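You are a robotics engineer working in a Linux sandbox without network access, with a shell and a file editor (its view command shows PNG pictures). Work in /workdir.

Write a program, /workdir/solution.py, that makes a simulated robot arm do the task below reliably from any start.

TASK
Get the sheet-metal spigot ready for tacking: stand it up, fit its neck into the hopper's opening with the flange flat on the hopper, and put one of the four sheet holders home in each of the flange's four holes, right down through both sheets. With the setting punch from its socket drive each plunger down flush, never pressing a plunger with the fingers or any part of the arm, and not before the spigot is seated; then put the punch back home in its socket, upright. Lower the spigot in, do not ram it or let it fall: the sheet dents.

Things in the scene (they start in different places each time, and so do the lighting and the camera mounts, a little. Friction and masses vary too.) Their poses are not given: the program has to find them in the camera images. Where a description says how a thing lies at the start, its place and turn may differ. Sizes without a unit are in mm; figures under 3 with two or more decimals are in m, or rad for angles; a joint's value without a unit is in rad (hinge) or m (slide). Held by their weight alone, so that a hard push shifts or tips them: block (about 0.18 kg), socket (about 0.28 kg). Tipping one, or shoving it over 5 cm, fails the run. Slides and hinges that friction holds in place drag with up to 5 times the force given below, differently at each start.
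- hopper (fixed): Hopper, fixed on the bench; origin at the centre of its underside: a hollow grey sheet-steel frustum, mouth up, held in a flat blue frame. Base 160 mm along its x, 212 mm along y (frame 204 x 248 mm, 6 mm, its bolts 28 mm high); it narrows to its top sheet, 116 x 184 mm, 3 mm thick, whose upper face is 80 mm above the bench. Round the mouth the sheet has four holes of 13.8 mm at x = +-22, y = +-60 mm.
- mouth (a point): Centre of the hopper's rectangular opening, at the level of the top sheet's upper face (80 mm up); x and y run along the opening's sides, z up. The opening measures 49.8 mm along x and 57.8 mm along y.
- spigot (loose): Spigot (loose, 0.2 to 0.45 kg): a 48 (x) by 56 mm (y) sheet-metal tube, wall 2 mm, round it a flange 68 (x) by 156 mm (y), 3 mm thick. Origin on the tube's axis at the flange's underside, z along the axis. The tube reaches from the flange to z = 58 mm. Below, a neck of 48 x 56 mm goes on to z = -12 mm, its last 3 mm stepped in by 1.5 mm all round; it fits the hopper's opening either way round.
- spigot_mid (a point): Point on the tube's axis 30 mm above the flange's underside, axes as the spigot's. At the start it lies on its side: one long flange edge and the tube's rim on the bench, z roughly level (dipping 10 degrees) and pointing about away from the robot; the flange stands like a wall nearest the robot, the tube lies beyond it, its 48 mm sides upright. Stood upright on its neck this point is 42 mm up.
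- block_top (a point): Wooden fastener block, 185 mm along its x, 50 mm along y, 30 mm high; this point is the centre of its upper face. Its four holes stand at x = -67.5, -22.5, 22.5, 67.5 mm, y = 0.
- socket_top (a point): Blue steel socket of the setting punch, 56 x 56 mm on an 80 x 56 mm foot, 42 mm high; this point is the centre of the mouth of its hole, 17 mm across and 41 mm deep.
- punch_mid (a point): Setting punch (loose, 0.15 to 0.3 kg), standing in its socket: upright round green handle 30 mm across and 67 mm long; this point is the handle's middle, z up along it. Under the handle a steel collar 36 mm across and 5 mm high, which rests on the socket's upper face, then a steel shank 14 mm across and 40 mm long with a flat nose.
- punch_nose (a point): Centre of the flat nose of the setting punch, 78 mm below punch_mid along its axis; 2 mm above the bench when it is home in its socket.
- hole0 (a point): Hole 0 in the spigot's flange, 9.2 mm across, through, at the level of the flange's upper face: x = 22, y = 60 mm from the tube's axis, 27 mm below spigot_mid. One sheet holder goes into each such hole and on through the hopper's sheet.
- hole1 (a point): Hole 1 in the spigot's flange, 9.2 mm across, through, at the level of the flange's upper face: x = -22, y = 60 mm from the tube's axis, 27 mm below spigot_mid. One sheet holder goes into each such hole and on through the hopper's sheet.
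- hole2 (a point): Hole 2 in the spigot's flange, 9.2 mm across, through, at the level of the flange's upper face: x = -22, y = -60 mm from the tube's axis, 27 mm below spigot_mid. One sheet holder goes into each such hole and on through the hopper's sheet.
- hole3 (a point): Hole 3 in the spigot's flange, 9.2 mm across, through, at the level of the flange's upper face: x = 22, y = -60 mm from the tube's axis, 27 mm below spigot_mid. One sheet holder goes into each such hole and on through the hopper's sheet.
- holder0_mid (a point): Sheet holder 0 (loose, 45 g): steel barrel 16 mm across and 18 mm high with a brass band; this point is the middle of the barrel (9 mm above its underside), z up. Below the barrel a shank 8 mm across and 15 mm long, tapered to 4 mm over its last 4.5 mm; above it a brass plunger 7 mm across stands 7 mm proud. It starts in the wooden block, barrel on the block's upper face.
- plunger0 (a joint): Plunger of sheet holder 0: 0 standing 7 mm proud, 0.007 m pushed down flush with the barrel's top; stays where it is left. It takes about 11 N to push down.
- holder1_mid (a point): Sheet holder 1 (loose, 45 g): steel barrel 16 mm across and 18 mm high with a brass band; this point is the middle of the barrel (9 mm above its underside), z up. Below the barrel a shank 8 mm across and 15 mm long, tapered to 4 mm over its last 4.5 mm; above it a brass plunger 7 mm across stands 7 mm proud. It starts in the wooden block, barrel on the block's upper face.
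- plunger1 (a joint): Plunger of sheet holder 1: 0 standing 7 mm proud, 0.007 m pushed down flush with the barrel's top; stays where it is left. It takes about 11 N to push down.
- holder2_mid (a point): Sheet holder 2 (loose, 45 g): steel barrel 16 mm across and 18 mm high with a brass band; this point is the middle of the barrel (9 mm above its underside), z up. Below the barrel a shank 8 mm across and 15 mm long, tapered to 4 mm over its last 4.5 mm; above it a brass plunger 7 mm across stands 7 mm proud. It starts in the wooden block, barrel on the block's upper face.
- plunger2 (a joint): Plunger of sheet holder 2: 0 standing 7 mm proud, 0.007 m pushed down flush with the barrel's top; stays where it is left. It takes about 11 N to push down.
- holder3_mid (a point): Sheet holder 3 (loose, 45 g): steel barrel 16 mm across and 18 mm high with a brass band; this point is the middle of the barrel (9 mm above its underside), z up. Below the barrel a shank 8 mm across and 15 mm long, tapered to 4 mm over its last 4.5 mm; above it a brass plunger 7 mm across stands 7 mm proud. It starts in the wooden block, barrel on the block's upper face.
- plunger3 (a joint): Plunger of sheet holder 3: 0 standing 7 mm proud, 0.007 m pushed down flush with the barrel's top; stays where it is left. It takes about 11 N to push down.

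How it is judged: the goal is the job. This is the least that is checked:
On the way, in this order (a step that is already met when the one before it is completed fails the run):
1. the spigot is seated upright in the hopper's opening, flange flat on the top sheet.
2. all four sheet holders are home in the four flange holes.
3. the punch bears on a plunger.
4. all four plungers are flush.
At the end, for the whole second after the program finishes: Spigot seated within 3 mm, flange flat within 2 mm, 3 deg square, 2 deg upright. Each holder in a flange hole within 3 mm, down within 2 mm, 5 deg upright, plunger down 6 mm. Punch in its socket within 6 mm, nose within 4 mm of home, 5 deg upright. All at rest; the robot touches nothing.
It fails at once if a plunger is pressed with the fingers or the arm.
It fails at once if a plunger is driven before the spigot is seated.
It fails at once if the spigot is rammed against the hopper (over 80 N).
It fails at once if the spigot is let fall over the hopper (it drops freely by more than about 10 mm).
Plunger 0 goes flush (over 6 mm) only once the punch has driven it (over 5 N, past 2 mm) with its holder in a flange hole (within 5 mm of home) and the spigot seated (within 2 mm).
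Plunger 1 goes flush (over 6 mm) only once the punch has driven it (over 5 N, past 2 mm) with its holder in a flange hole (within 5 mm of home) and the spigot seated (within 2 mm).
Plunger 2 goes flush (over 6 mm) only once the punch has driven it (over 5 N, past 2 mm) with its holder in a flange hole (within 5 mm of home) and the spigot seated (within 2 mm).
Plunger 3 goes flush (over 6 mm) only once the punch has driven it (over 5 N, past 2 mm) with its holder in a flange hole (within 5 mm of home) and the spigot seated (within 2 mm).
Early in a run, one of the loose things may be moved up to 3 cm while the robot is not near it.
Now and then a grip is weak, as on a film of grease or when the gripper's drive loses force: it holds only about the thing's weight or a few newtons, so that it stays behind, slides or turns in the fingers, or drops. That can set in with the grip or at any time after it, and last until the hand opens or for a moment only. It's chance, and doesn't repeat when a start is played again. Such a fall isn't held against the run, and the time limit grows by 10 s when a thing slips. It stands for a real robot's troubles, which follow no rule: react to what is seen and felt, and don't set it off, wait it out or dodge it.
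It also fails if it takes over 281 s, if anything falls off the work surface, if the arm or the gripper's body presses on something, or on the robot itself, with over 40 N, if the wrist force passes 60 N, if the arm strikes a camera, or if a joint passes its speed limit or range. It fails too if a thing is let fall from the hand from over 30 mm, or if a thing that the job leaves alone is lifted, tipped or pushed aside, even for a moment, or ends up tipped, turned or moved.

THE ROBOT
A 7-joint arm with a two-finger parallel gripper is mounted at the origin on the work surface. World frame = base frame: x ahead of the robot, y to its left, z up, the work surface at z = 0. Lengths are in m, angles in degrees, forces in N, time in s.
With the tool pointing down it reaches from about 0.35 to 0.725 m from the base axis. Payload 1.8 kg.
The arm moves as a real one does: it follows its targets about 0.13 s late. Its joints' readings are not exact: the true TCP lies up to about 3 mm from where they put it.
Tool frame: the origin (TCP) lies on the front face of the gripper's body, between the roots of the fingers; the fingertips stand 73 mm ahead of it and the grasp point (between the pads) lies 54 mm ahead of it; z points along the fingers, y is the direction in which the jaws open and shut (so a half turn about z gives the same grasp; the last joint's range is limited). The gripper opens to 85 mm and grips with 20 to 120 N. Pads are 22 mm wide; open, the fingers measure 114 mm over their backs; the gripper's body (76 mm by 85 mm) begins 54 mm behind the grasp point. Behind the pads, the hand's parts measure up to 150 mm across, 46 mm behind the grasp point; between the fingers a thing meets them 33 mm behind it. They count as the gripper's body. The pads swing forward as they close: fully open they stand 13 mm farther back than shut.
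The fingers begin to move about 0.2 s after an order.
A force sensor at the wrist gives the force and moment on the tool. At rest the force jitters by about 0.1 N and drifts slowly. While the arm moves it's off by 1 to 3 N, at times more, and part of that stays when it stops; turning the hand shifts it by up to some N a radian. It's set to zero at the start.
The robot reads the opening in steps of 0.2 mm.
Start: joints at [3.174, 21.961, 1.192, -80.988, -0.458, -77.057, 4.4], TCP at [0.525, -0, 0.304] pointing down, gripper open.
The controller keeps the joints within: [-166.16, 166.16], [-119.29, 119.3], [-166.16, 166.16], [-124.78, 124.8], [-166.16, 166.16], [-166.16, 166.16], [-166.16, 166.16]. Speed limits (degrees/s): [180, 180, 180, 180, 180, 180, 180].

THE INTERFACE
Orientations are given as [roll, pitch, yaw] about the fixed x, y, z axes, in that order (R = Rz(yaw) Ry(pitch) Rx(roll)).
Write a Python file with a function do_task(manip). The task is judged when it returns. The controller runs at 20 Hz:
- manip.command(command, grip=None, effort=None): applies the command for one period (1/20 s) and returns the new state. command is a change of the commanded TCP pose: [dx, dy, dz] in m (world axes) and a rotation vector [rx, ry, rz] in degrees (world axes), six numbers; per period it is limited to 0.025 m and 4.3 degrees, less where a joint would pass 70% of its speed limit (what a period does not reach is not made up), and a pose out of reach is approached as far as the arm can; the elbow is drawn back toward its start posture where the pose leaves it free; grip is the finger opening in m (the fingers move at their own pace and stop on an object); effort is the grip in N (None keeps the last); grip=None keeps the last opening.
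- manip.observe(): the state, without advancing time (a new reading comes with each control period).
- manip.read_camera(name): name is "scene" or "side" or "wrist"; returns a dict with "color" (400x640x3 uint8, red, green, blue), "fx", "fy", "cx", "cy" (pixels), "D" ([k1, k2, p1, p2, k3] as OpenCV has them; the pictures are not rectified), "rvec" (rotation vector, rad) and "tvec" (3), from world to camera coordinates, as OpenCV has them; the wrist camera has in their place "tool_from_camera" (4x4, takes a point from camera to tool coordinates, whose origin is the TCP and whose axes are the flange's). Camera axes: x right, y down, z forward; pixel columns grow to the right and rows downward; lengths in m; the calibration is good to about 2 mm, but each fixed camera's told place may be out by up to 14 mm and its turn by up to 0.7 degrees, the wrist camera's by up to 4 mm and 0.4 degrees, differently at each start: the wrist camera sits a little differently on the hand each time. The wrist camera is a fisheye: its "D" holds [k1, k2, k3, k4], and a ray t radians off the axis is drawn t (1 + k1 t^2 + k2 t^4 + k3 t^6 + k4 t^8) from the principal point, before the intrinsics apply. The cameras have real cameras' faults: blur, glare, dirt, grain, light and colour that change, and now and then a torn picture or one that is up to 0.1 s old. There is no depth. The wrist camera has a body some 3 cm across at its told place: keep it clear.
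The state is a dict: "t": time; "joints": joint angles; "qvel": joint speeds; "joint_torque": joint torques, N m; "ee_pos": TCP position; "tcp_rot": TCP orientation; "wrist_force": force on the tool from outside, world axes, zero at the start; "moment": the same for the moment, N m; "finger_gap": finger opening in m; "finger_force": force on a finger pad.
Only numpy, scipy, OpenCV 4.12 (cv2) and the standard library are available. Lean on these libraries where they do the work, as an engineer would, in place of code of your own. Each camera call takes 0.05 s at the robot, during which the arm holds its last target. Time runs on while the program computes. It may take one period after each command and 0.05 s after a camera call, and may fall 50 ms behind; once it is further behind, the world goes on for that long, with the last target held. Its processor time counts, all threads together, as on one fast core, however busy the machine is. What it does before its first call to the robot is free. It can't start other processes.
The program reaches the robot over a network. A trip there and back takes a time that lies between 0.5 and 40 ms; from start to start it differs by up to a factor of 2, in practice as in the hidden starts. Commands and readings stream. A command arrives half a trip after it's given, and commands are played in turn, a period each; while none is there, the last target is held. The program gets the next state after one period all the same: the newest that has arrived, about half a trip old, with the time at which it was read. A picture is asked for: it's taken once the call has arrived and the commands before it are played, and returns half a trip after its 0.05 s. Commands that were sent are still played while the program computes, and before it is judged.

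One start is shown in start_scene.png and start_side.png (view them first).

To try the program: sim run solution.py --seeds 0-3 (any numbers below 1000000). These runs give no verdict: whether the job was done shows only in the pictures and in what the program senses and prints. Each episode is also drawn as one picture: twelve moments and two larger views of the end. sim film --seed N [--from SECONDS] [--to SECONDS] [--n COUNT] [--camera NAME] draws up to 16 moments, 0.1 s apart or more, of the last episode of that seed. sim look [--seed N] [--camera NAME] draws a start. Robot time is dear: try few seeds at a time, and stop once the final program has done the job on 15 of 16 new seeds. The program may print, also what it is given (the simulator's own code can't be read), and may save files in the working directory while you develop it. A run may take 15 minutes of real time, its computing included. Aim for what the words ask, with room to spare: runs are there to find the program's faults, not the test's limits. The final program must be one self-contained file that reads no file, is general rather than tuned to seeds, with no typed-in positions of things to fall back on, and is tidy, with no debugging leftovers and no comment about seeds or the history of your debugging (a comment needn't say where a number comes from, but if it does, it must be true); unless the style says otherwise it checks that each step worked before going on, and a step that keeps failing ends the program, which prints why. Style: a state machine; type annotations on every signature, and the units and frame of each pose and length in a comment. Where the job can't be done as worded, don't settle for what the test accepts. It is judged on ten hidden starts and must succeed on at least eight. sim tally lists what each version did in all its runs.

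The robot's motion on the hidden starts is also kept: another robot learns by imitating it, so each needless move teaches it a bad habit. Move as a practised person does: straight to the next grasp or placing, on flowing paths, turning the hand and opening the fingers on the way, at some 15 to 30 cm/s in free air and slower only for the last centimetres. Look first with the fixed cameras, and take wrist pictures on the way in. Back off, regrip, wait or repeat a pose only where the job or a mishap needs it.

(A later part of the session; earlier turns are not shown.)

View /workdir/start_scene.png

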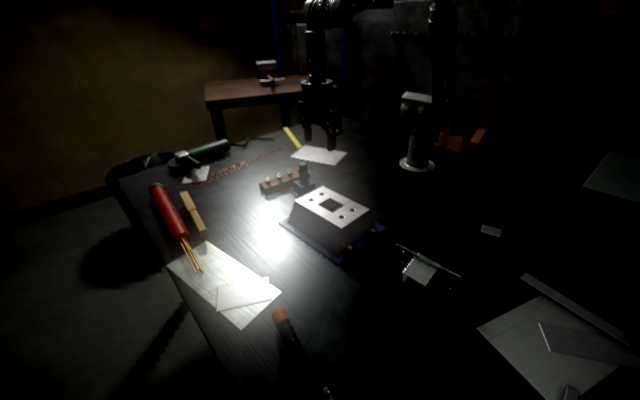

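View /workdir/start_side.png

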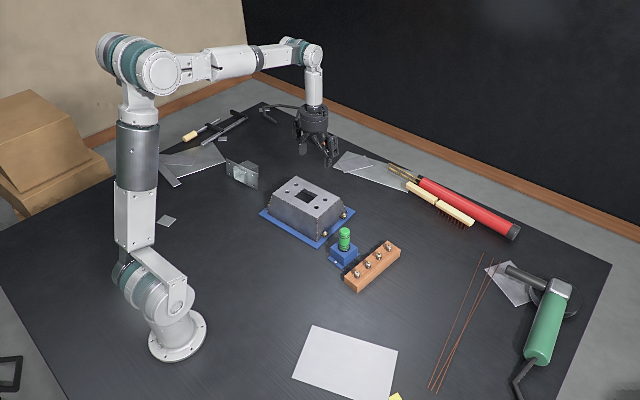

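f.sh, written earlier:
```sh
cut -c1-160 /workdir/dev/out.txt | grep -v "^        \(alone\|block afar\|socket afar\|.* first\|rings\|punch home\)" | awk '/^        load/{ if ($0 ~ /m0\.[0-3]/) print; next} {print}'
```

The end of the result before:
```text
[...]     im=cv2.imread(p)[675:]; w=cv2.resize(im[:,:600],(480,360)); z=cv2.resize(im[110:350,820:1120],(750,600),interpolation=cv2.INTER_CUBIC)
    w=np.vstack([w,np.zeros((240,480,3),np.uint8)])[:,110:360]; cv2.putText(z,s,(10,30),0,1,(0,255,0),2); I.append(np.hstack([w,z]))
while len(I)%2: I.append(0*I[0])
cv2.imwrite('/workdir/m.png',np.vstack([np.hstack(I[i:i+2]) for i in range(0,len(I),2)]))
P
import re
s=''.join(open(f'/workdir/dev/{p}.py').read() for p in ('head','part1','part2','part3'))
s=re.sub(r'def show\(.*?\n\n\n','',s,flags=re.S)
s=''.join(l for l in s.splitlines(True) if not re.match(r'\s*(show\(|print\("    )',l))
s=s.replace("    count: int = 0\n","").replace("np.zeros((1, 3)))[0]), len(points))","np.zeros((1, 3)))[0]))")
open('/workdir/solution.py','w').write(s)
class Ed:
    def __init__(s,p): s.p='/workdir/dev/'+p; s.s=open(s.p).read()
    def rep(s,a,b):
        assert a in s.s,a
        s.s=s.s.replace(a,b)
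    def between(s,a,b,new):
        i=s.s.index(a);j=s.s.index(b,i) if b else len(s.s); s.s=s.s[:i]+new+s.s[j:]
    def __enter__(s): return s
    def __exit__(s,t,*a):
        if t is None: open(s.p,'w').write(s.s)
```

```bash
cd /workdir/dev && sed -n 290,660p part3.py
```

```bash
cd /workdir/dev && cat t15.py; cat tr.py; cat f.sh; cat rec.py; ls; grep -A22 "seed 105" val_all.txt | head -60
```

```text
        show("block afar", block, shifted(self.block, -error)); show("socket afar", socket, shifted(self.socket, -error))
        if block.merit > 0.55:
            self.block = level(shifted(block.frame, error), BLOCK_Z)
        if socket.merit > 0.75:
            self.socket = level(shifted(socket.frame, error), SOCKET_Z)

    def take(self, frame: Array) -> None:
        """Closes on the item at a world pose and notes how it sits in the hand."""
        arm, item = self.arm, self.item
        arm.close(item.width, item.effort)
        view = arm.wrist_view()
        hand = hand_of(view)
        # Closing centres the item and squares it up with the jaws.
        held = np.linalg.inv(hand) @ frame
        axis = held[:3, 2] * (1, 0, 1) / np.hypot(held[0, 2], held[2, 2])
        across = np.array([0, -1.0 if held[1, 1] < 0 or item is not SPIGOT_ITEM else 1.0, 0])
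        middle = apply(held, item.middle * UP) * (1, 0, 1)
        held = pose(middle - item.middle * axis, np.c_[np.cross(across, axis), across, axis])
        start, blurs = hand @ held, (6, 3.5, 2, 1)
        in_hole = item is not SPIGOT_ITEM and lean(frame) < 35 * DEG
        if in_hole and item is PUNCH_ITEM:      # one ring is easily taken for its neighbour
            places = disc(start[:3, 3], 7 * MM, 0.5 * MM)
            start, blurs = search(view, RINGS, [pose(rotation=start[:3, :3])], places, 0.5 * MM, 1)[0], (1.5, 1)
        fit = refine(view, item.marks, start, freedom_of((4, 4, 0.1 if in_hole else 4), (0.3, 0.3, 0.3)), blurs)
        show("taken", fit, hand @ held)
        offset = apply(np.linalg.inv(hand) @ fit.frame, item.middle * UP) - middle
        if fit.match > 0.35 and item is not SPIGOT_ITEM and norm(offset) < 6 * MM:
            held[:3, 3] += offset * (0.5, 0, 0.5)
        elif fit.match > 0.35 and item is SPIGOT_ITEM and lean(frame) < 35 * DEG:
            held[0, 3] += offset[0]
            if not np.isclose(frame[2, 3], NECK):
                held[2, 3] += offset[2]
            elif not self.camera_placed:
                # The tube is midway between the fingers and stands on the bench: that places the wrist camera.
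                arm.camera_shift, self.camera_placed = -offset * (0, 1, 1), True
                print("    camera", arm.camera_shift / MM)
                fit.frame = shifted(fit.frame, hand[:3, :3] @ arm.camera_shift)
        self.holding, self.held, self.taken_from = True, held, arm.goal
        self.seen_as = np.linalg.inv(hand @ held) @ fit.frame if fit.match > 0.35 else pose()

    def track_load(self, view: View) -> float:
        """Checks how the load sits in the hand and takes note if it has slipped; returns by how much (m)."""
        item, hand = self.item, hand_of(view)
        expected = hand @ self.held @ self.seen_as
        fit = refine(view, item.marks, expected, item.slack, pivot=hand)
        show("load", fit, expected)
        if fit.match < 0.8 * item.usual_match or self.slip(expected, fit.frame) > item.noticed:
            # It can only have slid, mostly up or down, and turned about the jaws' axis.
            frames = [pose(rotation=turn(hand[:3, 1] * pitch)) @ shifted(expected, -hand[:3, 3])
                      for pitch in 2 * item.slack[4] * np.arange(-4, 4.1, 0.25)]
            aside = np.arange(-10, 11, 2.5) * MM if item is SPIGOT_ITEM else [0.0]
            places = [hand[:3, 3] + x * hand[:3, 0] - z * UP for x in aside for z in np.arange(-14, 32) * MM]
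            starts = search(view, item.marks, frames, np.array(places), 2 * MM, 4)
            other = best_of(refine(view, item.marks, start, item.slack, pivot=hand) for start in starts)
            show("wide", other, expected)
            fit = other if other.merit > fit.merit + 0.1 else fit
        slip = self.slip(expected, fit.frame)
        if fit.match < 0.75 * item.usual_match or slip < item.noticed:
            return 0.0
        self.held = np.linalg.inv(hand) @ fit.frame @ np.linalg.inv(self.seen_as)
        self.report(f"the {item.name} has moved {slip / MM:.0f} mm in the fingers")
        return slip

    def slip(self, before: Array, after: Array) -> float:
        """The most that the item's origin or its middle has moved (m) between two poses."""
        points = np.array([0 * UP, self.item.middle * UP])
        return float(np.linalg.norm(apply(after, points) - apply(before, points), axis=1).max())

    def release(self, gap: float, rise: float) -> None:
        """Opens to a gap (m) and lets go; the hand is free to leave after a rise (m)."""
        self.arm.open(gap, min(self.item.width + 5 * MM, gap - 1 * MM))
        self.holding, self.rise = False, rise

    def insert(self, frame: Array, force: float, speed: float, play: float) -> None:
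        """Lowers (m/s) the load into a hole until it rests, with a force (N), at a world pose.

        Its leading end finds the hole if it is off by less than the play (m).
        If it lands on the rim it feels for the hole; failing that, it is lifted and tried a little to one side.
        """
        arm, depth = self.arm, self.item.shank
        tries = [(0, 0), (2, 0), (-2, 0), (0, 2), (0, -2)]
        for index, (x, y) in enumerate(tries):
            home = self.placing(frame)
            home = shifted(home, about_z(coordinates(home)[3]) @ (x, y, 0) * play)
            rim = max(depth, (arm.hand - home)[2, 3]) if index else depth
            above = shifted(home, (rim + 8 * MM) * UP)
            if index:
                arm.move(shifted(arm.goal, (above - arm.goal)[2, 3] * UP), NEAR_SPEED)
            arm.move(above, 0.06, min(speed, TOUCH_SPEED))
            if index == 1 and not arm.settle(1 * MM):
                arm.make_up()
            descent = (home[2, 3] + rim + 1 * MM, home[2, 3] - 5 * MM, force, speed, 0.6 * play)
            felt = arm.lower(*descent)
            print("    insert", index, felt, (arm.hand - home)[:3, 3] / MM)
            for _ in range(2):      # the neck can land on its end and again on its step
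                on_rim = felt and (arm.hand - home)[2, 3] > depth - 5 * MM
                if not (on_rim and arm.feel_in(home[:2, 3], 6 * MM, 0.6 * force)):
                    break
                felt = arm.lower(*descent)
                print("    felt in", felt, (arm.hand - home)[:3, 3] / MM)
            arm.unload()
            if not felt or abs((arm.hand - home)[2, 3]) > 2.5 * MM:
                self.track_load(arm.wrist_view(np.inf))
            load = arm.hand @ self.held
            height = load[2, 3] - frame[2, 3]
            if height < min(0.3 * depth, 6 * MM) and lean(load) < 12 * DEG:
                self.report(f"{self.item.name} in its hole at try {index + 1}, {height / MM:+.1f} mm from home")
                return
        raise Mishap(f"the {self.item.name} does not go into its hole")

    def set_down(self, frame: Array) -> None:
        """Lowers the load from just above a world pose until it, or a fingertip, meets the bench."""
        height = self.placing(frame)[2, 3]
        self.arm.lower(height + 4 * MM, height - 10 * MM, 3.5, TOUCH_SPEED, 10 * MM)
        self.arm.unload()
        print("    set down", (self.arm.hand @ self.held)[:3, 3] / MM, self.arm.state["joints"].round())

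    def bare_spot(self, frame: Array, cloud: Array) -> Array:
        """A world pose moved round the base, away from the hopper, until a cloud (m, own frame) is clear."""
        relief = Relief([(HOPPER, self.hopper)], 20 * MM)
        for moved in yawed(frame, np.arange(0, 30) * DEG * np.sign(azimuth(self.spigot_start) - azimuth(self.hopper))):
            if relief.clearance(cloud, moved) > -1 * MM:
                break
        return moved

    # ------------------------------------------------------------ the states of an untroubled run

    def survey(self) -> State:
        """Finds everything with a fixed camera and ties that camera to the arm by way of the hopper."""
        view = self.arm.fixed_view(self.camera)
        hopper = find_by_colour(view, HOPPER, MOUTH_Z, 12 * DEG, 14 * MM)
        block = find_by_colour(view, block_shape(self.in_block), BLOCK_Z, 12 * DEG, 12 * MM)
        socket = find_by_colour(view, SOCKET_WITH_PUNCH, SOCKET_Z, 90 * DEG, 10 * MM)
        places = within_reach(0, 6 * MM)
        for fit, radius in ((hopper, 0.16), (block, 0.11), (socket, 0.09)):
            places = places[np.linalg.norm(places[:, :2] - fit.frame[:2, 3], axis=1) > radius]
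        starts = search(view, SPIGOT, yawed(SPIGOT_LYING, np.arange(-60, 71, 8) * DEG), places, 6 * MM, 6)
        spigot = best_of(refine(view, SPIGOT, start, ON_BENCH_FAR, blurs=(1.5, 1.0)) for start in starts)
        for name, fit, least in (("hopper", hopper, 0.7), ("block", block, 0.65), ("socket", socket, 0.8),
                                 ("spigot", spigot, 0.44)):
            show(name + " first", fit, pose())
            if fit.merit < least:
                raise Mishap(f"the {name} is not seen by the {self.camera} camera")
        self.hopper = self.hopper_from_afar = level(hopper.frame, MOUTH_Z)
        close = locate(self.arm.wrist_view(), HOPPER, hopper.frame, 35 * MM, 3 * DEG, HEIGHT_UNSURE)
        show("hopper start", close, self.hopper)
        if close.match > 0.6:
            self.hopper = level(close.frame, MOUTH_Z)
        self.block = level(shifted(block.frame, self.camera_error()), BLOCK_Z)
        self.socket = level(shifted(socket.frame, self.camera_error()), SOCKET_Z)
        self.spigot = self.spigot_start = shifted(spigot.frame, self.camera_error())
        return State.PICK_SPIGOT

    def slant_grasp(self, height: float, enter: Array) -> Array:
        """Grasp (world) on the lying spigot's tube, or a height (m) before it along `enter`.

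        The hand leans over the rim as far as the arm's reach allows, since it has to turn the other way next.
        """
        point = apply(self.spigot, (-7 * MM, 0, SPIGOT_ITEM.slant_grip)) + height * enter
        most = np.clip(lean(self.spigot) - 70 * DEG, 0, 31 * DEG)
        hands = [hand_pose(point, heading(self.spigot), pitch) for pitch in np.linspace(most, 0, 16)]
        return next((hand for hand in hands if stretch(hand) < STRETCHED), hands[-1])

    def pick_spigot(self) -> State:
        """Takes the lying spigot by its tube."""
        enter = about_z(heading(self.spigot)) @ about_y(10 * DEG) @ UP
        self.travel(self.slant_grasp(85 * MM, enter), enter, WIDE_OPEN)
        flat = abs(lean(self.spigot) - lean(SPIGOT_LYING)) < 4 * DEG
        seen = self.sight("lying spigot", SPIGOT, self.spigot, 45 * MM, 12 * DEG, 0.36, self.arm.wrist_view(0.03),
                          HEIGHT_UNSURE if flat else ASKEW)
        self.spigot = level(seen, 0) @ SPIGOT_LYING if flat else seen
        self.reach(self.slant_grasp(0, enter), 35 * MM, enter)
        self.take(self.spigot)
        self.rise = 5 * MM
        return State.STAND_SPIGOT

    def stand_spigot(self) -> State:
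        """Stands the spigot on its neck where it lay.

        That leaves the hand nearly level, which the arm cannot do at the hopper. Pointing the hand across the
        arm keeps the wrist out of its singular posture.
        """
        arm = self.arm
        upright = pose((*arm.goal[:2, 3], NECK), about_z(azimuth(arm.goal) - 85 * DEG))
        upright = self.bare_spot(upright, ring_of(110, 160, -12, 12) * MM)

        def stand() -> Array:
            """As upright as the hand can hold it over the bench; the last few degrees it rocks by itself."""
            short = max(0.0, wrap(np.arctan2(self.held[0, 2], -self.held[2, 2]) - 77 * DEG))
            return shifted(upright, 22 * MM * np.sin(short) * UP) @ pose(rotation=about_y(short))

        self.travel(self.placing(stand(), 12 * MM), run_in=10 * MM, yaw_share=0.7)
        for _ in range(2):
            if self.track_load(arm.wrist_view(np.inf)) < 6 * MM:
                break
            self.rise = 10 * MM
            self.travel(self.placing(stand(), 12 * MM))
        self.set_down(shifted(arm.goal @ self.held, -12 * MM * UP))
        self.spigot = level(arm.hand @ self.held, NECK)
        self.release(WIDE_OPEN, 0.0)
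        # The open hand swings upright round the tube.
        path = line_path(arm.goal, self.top_grasp(), CRUISE)
        outward = -from_coordinates(path[len(path) // 2, :6])[:3, 2]
        path[:, :3] += np.outer(np.sin(np.linspace(0, np.pi, len(path))), 12 * MM * outward)
        path[-4:, 6] = 0.15
        arm.follow(path)
        return State.REGRASP_SPIGOT

    def top_grasp(self) -> Array:
        """Grasp (world) on the standing spigot's tube, along its axis."""
        return self.spigot @ pose(36 * MM * UP, DOWN)

    def regrasp_spigot(self) -> State:
        """Grips the standing spigot from above."""
        on_bench = self.spigot[2, 3] < NECK + 8 * MM and lean(self.spigot) < 9 * DEG
        self.spigot = level(self.spigot, NECK) if on_bench else self.spigot
        seen = self.sight("standing spigot", SPIGOT, self.spigot, 12 * MM, 6 * DEG, 0.4, self.arm.wrist_view(0.03),
                          HEIGHT_UNSURE if on_bench else ASKEW)
        self.spigot = level(seen, NECK) if on_bench else seen
        if norm((self.top_grasp() - self.arm.goal)[:3, 3]) > 6 * MM:
            self.reach(self.top_grasp(), 0.0, self.spigot[:3, 2])
        self.arm.settle(3 * MM)
        self.take(self.spigot)
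        self.rise = 10 * MM if on_bench else 20 * MM
        return State.SEAT_SPIGOT

    def seat_spigot(self) -> State:
        """Carries the upright spigot to the hopper and lowers its neck into the mouth."""
        arm = self.arm
        self.travel(self.placing(self.hopper, 45 * MM))
        view = arm.wrist_view(0.03)
        self.track_load(view)
        self.hopper = level(self.sight("hopper", HOPPER, self.hopper, 30 * MM, 3 * DEG, 0.55, view), MOUTH_Z)
        self.reach(self.placing(self.hopper, 23 * MM), 8 * MM, end_speed=0.015)
        view = arm.wrist_view(0.008)
        self.track_load(view)
        self.hopper = level(self.sight("hopper", HOPPER, self.hopper, 4 * MM, 0, 0.55, view), MOUTH_Z)
        self.insert(self.hopper, 7, 0.02, 0.9 * MM)
        self.spigot = level(arm.hand @ self.held, MOUTH_Z)
        self.release(0.076, 35 * MM)
        return self.check_seated()

    def check_seated(self) -> State:
        """Makes sure that the released spigot sits flat in the mouth."""
        freedom = freedom_of((3, 3, 6), (3, 3, 1))
        seen = self.sight("seated spigot", SPIGOT, self.spigot, 4 * MM, 0, 0.33, freedom=freedom)
        if abs(seen[2, 3] - MOUTH_Z) > 4.5 * MM or lean(seen) > 3.5 * DEG:
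            raise Mishap("the spigot does not sit flat on the hopper")
        self.review_bench(45 * MM)
        return State.PICK_HOLDER

    def pick_holder(self) -> State:
        """Takes the next holder from the block by its barrel."""
        self.item, self.slot, gap = HOLDER_ITEM, self.in_block[0], 32 * MM
        offset = pose(BLOCK_HOLES[self.slot])
        grip = (FINGERTIP + 4 * MM) * UP
        grasp = self.upright_grasp(apply(self.block @ offset, grip), gap,
                                   [(HOPPER, self.hopper), (SOCKET_WITH_PUNCH, self.socket)])
        self.travel(backed(grasp, 50 * MM), gap=gap)
        seen = self.sight("block", block_shape(self.in_block), self.block, 45 * MM, 12 * DEG, 0.45)
        self.block = level(seen, BLOCK_Z)
        self.reach(pose(apply(self.block @ offset, grip), grasp[:3, :3]), 25 * MM)
        self.arm.settle(1.5 * MM)
        self.in_block.remove(self.slot)
        self.take(self.block @ offset)
        self.rise = HOLDER_SHANK - 2 * MM
        return State.SET_HOLDER

    def set_holder(self) -> State:
        """Puts the holder home in the next hole of the flange."""
        arm, index, yaw = self.arm, self.to_fill[0], self.working_yaw()
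        if self.held_aslant():      # the hand has to lean away from the tube
            index = max(self.to_fill, key=FLANGE_HOLES[:, 1].item)
            yaw += 0 if FLANGE_HOLES[index, 1] > 0 else np.pi
        self.travel(self.placing(self.facing(self.hole(index)[:3, 3], yaw), 34 * MM), yaw_share=0.8)
        view = arm.wrist_view()
        self.track_load(view)
        both = self.sight("flange", ASSEMBLY, self.spigot, 7 * MM, 0, 0.3, view)
        alone = refine(view, SPIGOT, both, freedom_of((0.7, 0.7, 0.3), (0.1, 0.1, 0.2)), (2, 1))
        show("alone", alone, both)
        self.spigot = level(alone.frame, MOUTH_Z)
        home = self.facing(self.hole(index)[:3, 3], yaw)
        if arm.gap > 8 * MM:
            self.insert(home, 6, 0.03, 2 * MM)
        else:       # it has slid until only its plunger is held, which must not be pushed: it drops the last bit
            self.insert(shifted(home, 8 * MM * UP), 2, 0.01, 2 * MM)
        self.release(30 * MM, 24 * MM)
        if not any(self.holder_home(arm.wrist_view(np.inf), index) for _ in range(4)):
            raise Mishap("the holder is not home in its hole")
        return self.holder_done(index)

    def holder_home(self, view: View, index: int) -> bool:
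        """Whether a picture shows a holder right down in a hole of the flange."""
        hole = self.hole(index)
        fit = refine(view, BRASS, hole, freedom_of((1.5, 1.5, 3), (0.1, 0.1, 0.1)), blurs=(3.5, 2, 1))
        show("home", fit, hole)
        return fit.merit > 0.4 and norm((fit.frame - hole)[:2, 3]) < 3 * MM and fit.frame[2, 3] < hole[2, 3] + 4 * MM

    def holder_done(self, index: int) -> State:
        """Ticks off a hole of the flange."""
        self.to_fill.remove(index)
        return State.PICK_HOLDER if self.to_fill else State.PICK_PUNCH

    def pick_punch(self) -> State:
        """Takes the punch by the upper part of its handle."""
        self.item, gap, grip = PUNCH_ITEM, 52 * MM, 46 * MM * UP
        grasp = self.upright_grasp(apply(self.socket, grip), gap, [(HOPPER, self.hopper), (SPIGOT, self.spigot)])
        self.travel(backed(grasp, 72 * MM), gap=gap)
        self.socket = level(self.sight("punch", SOCKET_WITH_PUNCH, self.socket, 45 * MM, 12 * DEG, 0.5), SOCKET_Z)
        self.reach(pose(apply(self.socket, grip), grasp[:3, :3]), 46 * MM)
        self.arm.settle(1.2 * MM)
        self.take(shifted(self.socket, -PUNCH_SHANK * UP))
        self.punch_home, self.rise = False, PUNCH_SHANK
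        return State.DRIVE_PLUNGER

    def drive_plunger(self) -> State:
        """Drives the next plunger flush. If the punch gives way in the hand, it is put back and gripped afresh."""
        arm, index = self.arm, self.to_drive[0]
        barrel = self.facing(apply(self.hole(index), BARREL * UP), self.working_yaw())
        self.travel(self.placing(barrel, PLUNGER + 7 * MM), run_in=6 * MM)
        slip = self.track_load(arm.wrist_view(np.inf))
        if slip > 8 * MM:
            self.rise = 15 * MM
            return State.STOW_PUNCH
        if slip:
            arm.move(self.placing(barrel, PLUNGER + 5 * MM), NEAR_SPEED)
        arm.force_limit = PRESS_LIMIT + 1.5
        flush = self.press(self.placing(barrel)[2, 3])
        arm.unload()
        self.rise = 3 * MM if flush else 12 * MM
        if self.track_load(arm.wrist_view(np.inf)):
            return State.STOW_PUNCH
        if not flush:
            raise Mishap("the plunger did not go flush")
        self.to_drive.remove(index)
        return State.DRIVE_PLUNGER if self.to_drive else State.STOW_PUNCH

    def press(self, flush: float) -> bool:
        """Pushes down until the nose stops on the barrel, expected at a height (m) of the grasp point.

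        A plunger slides under a steady force; the barrel shows as a stop with the force rising beyond that.
        """
        arm = self.arm
        arm.settle(2.5 * MM)
        rest, line, trace, stalled = arm.force, arm.goal[:2, 3], [], 0
        while True:
            height = arm.hand[2, 3] - flush
            if not trace and height > PLUNGER + 3 * MM and norm(arm.force - rest) < 2:
                rest += 0.4 * (arm.force - rest)
            felt = arm.force - rest
            if felt[2] > 3:
                trace.append((height, felt[2]))
            stroke = trace[0][0] - height if trace else 0.0
            down = stroke > PLUNGER - 0.7 * MM or height < 1 * MM
            sliding = [force for z, force in trace if height + 0.8 * MM < z < height + 2.5 * MM]
            if down and felt[2] > max(sliding + [12]) + 7:
                self.report(f"plunger stopped after {stroke / MM:.1f} mm, {height / MM:+.1f} mm from flush")
                return True
            if height < -4 * MM or stroke > PLUNGER + 2.5 * MM or stalled > 12:
                print("    press end", " ".join("%.1f:%.0f" % (z / MM, f) for z, f in trace))
                return down and stalled > 12
            stalled = stalled + 1 if norm(arm.force) > PRESS_LIMIT - 2 else 0
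            speed = 0.0 if stalled else float(np.interp(norm(arm.force), (25, 48), (0.022, 0.005)))
            aside = np.clip(arm.goal[:2, 3] - line + 0.05 * MM * beyond(felt[:2], 1.5), -1.2 * MM, 1.2 * MM)
            arm.step(pose((*(line + aside), arm.goal[2, 3] - speed * PERIOD), arm.goal[:3, :3]))

    def stow_punch(self) -> State:
        """Puts the punch back into its socket."""
        arm = self.arm

        def home() -> Array:
```

```text
from show import *
import time
np.set_printoptions(suppress=True,precision=1,linewidth=170)
H0=hand_pose((.525,0,.25),0)
def allof(view,far):
    hopper = find_by_colour(view, HOPPER, MOUTH_Z, 12*DEG, 14 * MM)
    block = find_by_colour(view, block_shape([0,1,2,3]), BLOCK_Z, 12*DEG, 12 * MM)
    socket = find_by_colour(view, SOCKET_WITH_PUNCH, SOCKET_Z, 90*DEG, 10 * MM)
    places = within_reach(0, 6 * MM)
    for fit, radius in ((hopper, 0.16), (block, 0.11), (socket, 0.09)):
        places = places[np.linalg.norm(places[:, :2] - fit.frame[:2, 3], axis=1) > radius]
    places=places[view.shows(places)]
    starts = search(view, SPIGOT, yawed(SPIGOT_LYING, np.arange(-60, 71, 8) * DEG), places, 6 * MM, 6)
    spigot=best_of(refine(view, SPIGOT, start, ON_BENCH_FAR, blurs=(1.5, 1.0) if far else (3.5,2,1)) for start in starts)
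    return hopper,block,socket,spigot
for sd in range(20):
    o=pickle.load(open(f'data/start_{sd}.pkl','rb'));R={}
    for c in ('side','scene','wrist'):
        d=o[c]
        cam=backed(H0,.054)@d['tool_from_camera'] if c=='wrist' else np.linalg.inv(pose(d['tvec'],turn(d['rvec'])))
        v=Lens(d).view(d['color'],cam)
        if c=='wrist': v.blockers.append((hand_shape(.085),H0))
        t=time.time();R[c]=allof(v,c!='wrist');t=time.time()-t
    print(sd,' || '.join(' '.join('%s%.2f'%(' ' if norm((f.frame-g.frame)[:2,3])<.045 else 'X',f.merit) for f,g in zip(R[c],R['side'])) for c in R),'%.1f'%t)
from show import *
np.set_printoptions(suppress=True,precision=1,linewidth=200)
o=load(sys.argv[1]);t0,t1=float(sys.argv[2]),float(sys.argv[3]);k=int(sys.argv[4]) if len(sys.argv)>4 else 1
for (c,g,s),G in list(zip(o['log'],o['goals']))[::k]:
    if t0<=s['t']<=t1:
        H=tool(s)@TCP_TO_GRASP
        print('%.2f'%s['t'],H[:3,3]/MM,(H-G)[:3,3]/MM,coordinates(H)[3:]/DEG,s['joints'].round(),s['wrist_force'],'gap %.1f ff %.0f'%(s['finger_gap']/MM,s['finger_force']))
cut -c1-160 /workdir/dev/out.txt | grep -v "^        \(alone\|block afar\|socket afar\|.* first\|rings\|punch home\)" | awk '/^        load/{ if ($0 ~ /m0\.[0-3]/) print; next} {print}'

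# ======== development recorder
import pickle as _pk, hashlib as _hl, traceback as _tb, time as _tm
np.set_printoptions(suppress=True, precision=2, linewidth=160)
_REC={'log':[],'shots':[],'fits':[]}
class _Proxy:
    def __init__(s,m): s.m=m
    def observe(s): return s.m.observe()
    def command(s,c,grip=None,effort=None):
        st=s.m.command(c,grip=grip,effort=effort); _REC['log'].append((c,grip,st)); return st
    def read_camera(s,n):
        t=s.m.observe(); d=s.m.read_camera(n); _REC['shots'].append((n,d,t,s.m.observe())); return d
_refine,_locate,_depth=refine,locate,[0]
def _sh(s): return dict(s.__dict__)
def _note(view,shape,start,fit): _REC['fits'].append((len(_REC['shots'])-1,view.camera,[(_sh(a),b) for a,b in view.blockers],_sh(shape),start,fit.frame,fit.match))
def refine(view,shape,start,*a,**k):
    f=_refine(view,shape,start,*a,**k)
    if not _depth[0]: _note(view,shape,start,f)
    return f
def locate(view,shape,start,*a,**k):
    _depth[0]+=1; f=_locate(view,shape,start,*a,**k); _depth[0]-=1
    _note(view,shape,start,f); return f
_step=Arm.step; _REC['goals']=[]
def _st(self,goal,*a,**k):
    _REC['goals'].append(goal); _step(self,goal,*a,**k)
Arm.step=_st
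_do=do_task
def do_task(m):
    try: _do(_Proxy(m))
    except BaseException: print(_tb.format_exc())
    name='r%d'%(_tm.time_ns()%10**9) if 0 else 'r'+_hl.md5(_REC['shots'][0][1]['color'].tobytes()).hexdigest()[:6]
    print('REC',name); del _REC['shots'][110:]; _pk.dump(_REC,open(f'/workdir/dev/data/{name}.pkl','wb'))
all.txt
build.py
data
ed.py
extra.py
f.sh
go.sh
head.py
id.py
ik.py
ik2.py
inj.sh
inject.py
kin.py
lib.py
out.txt
p1.txt
part1.py
part2.py
part3.py
pick.py
probe0.py
probe1.py
probe2.py
probe3.py
rec.py
show.py
sway.py
t1.py
t10.py
t11.py
t12.py
t13.py
t14.py
t15.py
t2.py
t3.py
t4.py
t5.py
t6.py
t7.py
t8.py
t9.py
tr.py
trial.py
val.sh
val_all.txt
val_out.txt
viz.py
seed 105: ran (113.79 s, 2.27 s of it while the program computed)
  peaks (forces smoothed over 0.04 s; joint_speed as a share of its limit): {'wrist_N': 21.58, 'joint_speed': 0.58}
  printed:
     55.0 s  spigot in its hole at try 5, -0.3 mm from home
     64.8 s  holder in its hole at try 1, -1.1 mm from home
     72.7 s  holder in its hole at try 1, -0.3 mm from home
     81.0 s  holder in its hole at try 1, -0.1 mm from home
     89.5 s  holder in its hole at try 1, -0.2 mm from home
     98.4 s  plunger stopped after 7.2 mm, -0.3 mm from flush
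    100.9 s  plunger stopped after 7.2 mm, -0.3 mm from flush
    104.0 s  plunger stopped after 7.3 mm, -0.2 mm from flush
    106.6 s  plunger stopped after 7.2 mm, -0.3 mm from flush
    111.4 s  punch in its hole at try 1, -0.1 mm from home
    112.5 s  done
seed 106: ran (109.04 s, 2.33 s of it while the program computed)
  peaks (forces smoothed over 0.04 s; joint_speed as a share of its limit): {'wrist_N': 21.0, 'joint_speed': 0.45}
  printed:
      7.7 s  the spigot has moved 3 mm in the fingers
     50.9 s  spigot in its hole at try 5, +0.0 mm from home
     60.0 s  holder in its hole at try 1, -0.2 mm from home
     68.0 s  holder in its hole at try 1, -0.2 mm from home
     76.5 s  holder in its hole at try 1, -0.1 mm from home
     81.1 s  SET_HOLDER: the grip has gone weak
--
seed 105 drawn, picture: /workdir/pics/film_65_105.png
seed 106 drawn, picture: /workdir/pics/film_65_106.png
seed 107 drawn, picture: /workdir/pics/film_65_107.png
seed 108 drawn, picture: /workdir/pics/film_65_108.png
seed 109 drawn, picture: /workdir/pics/film_65_109.png
6 run
```

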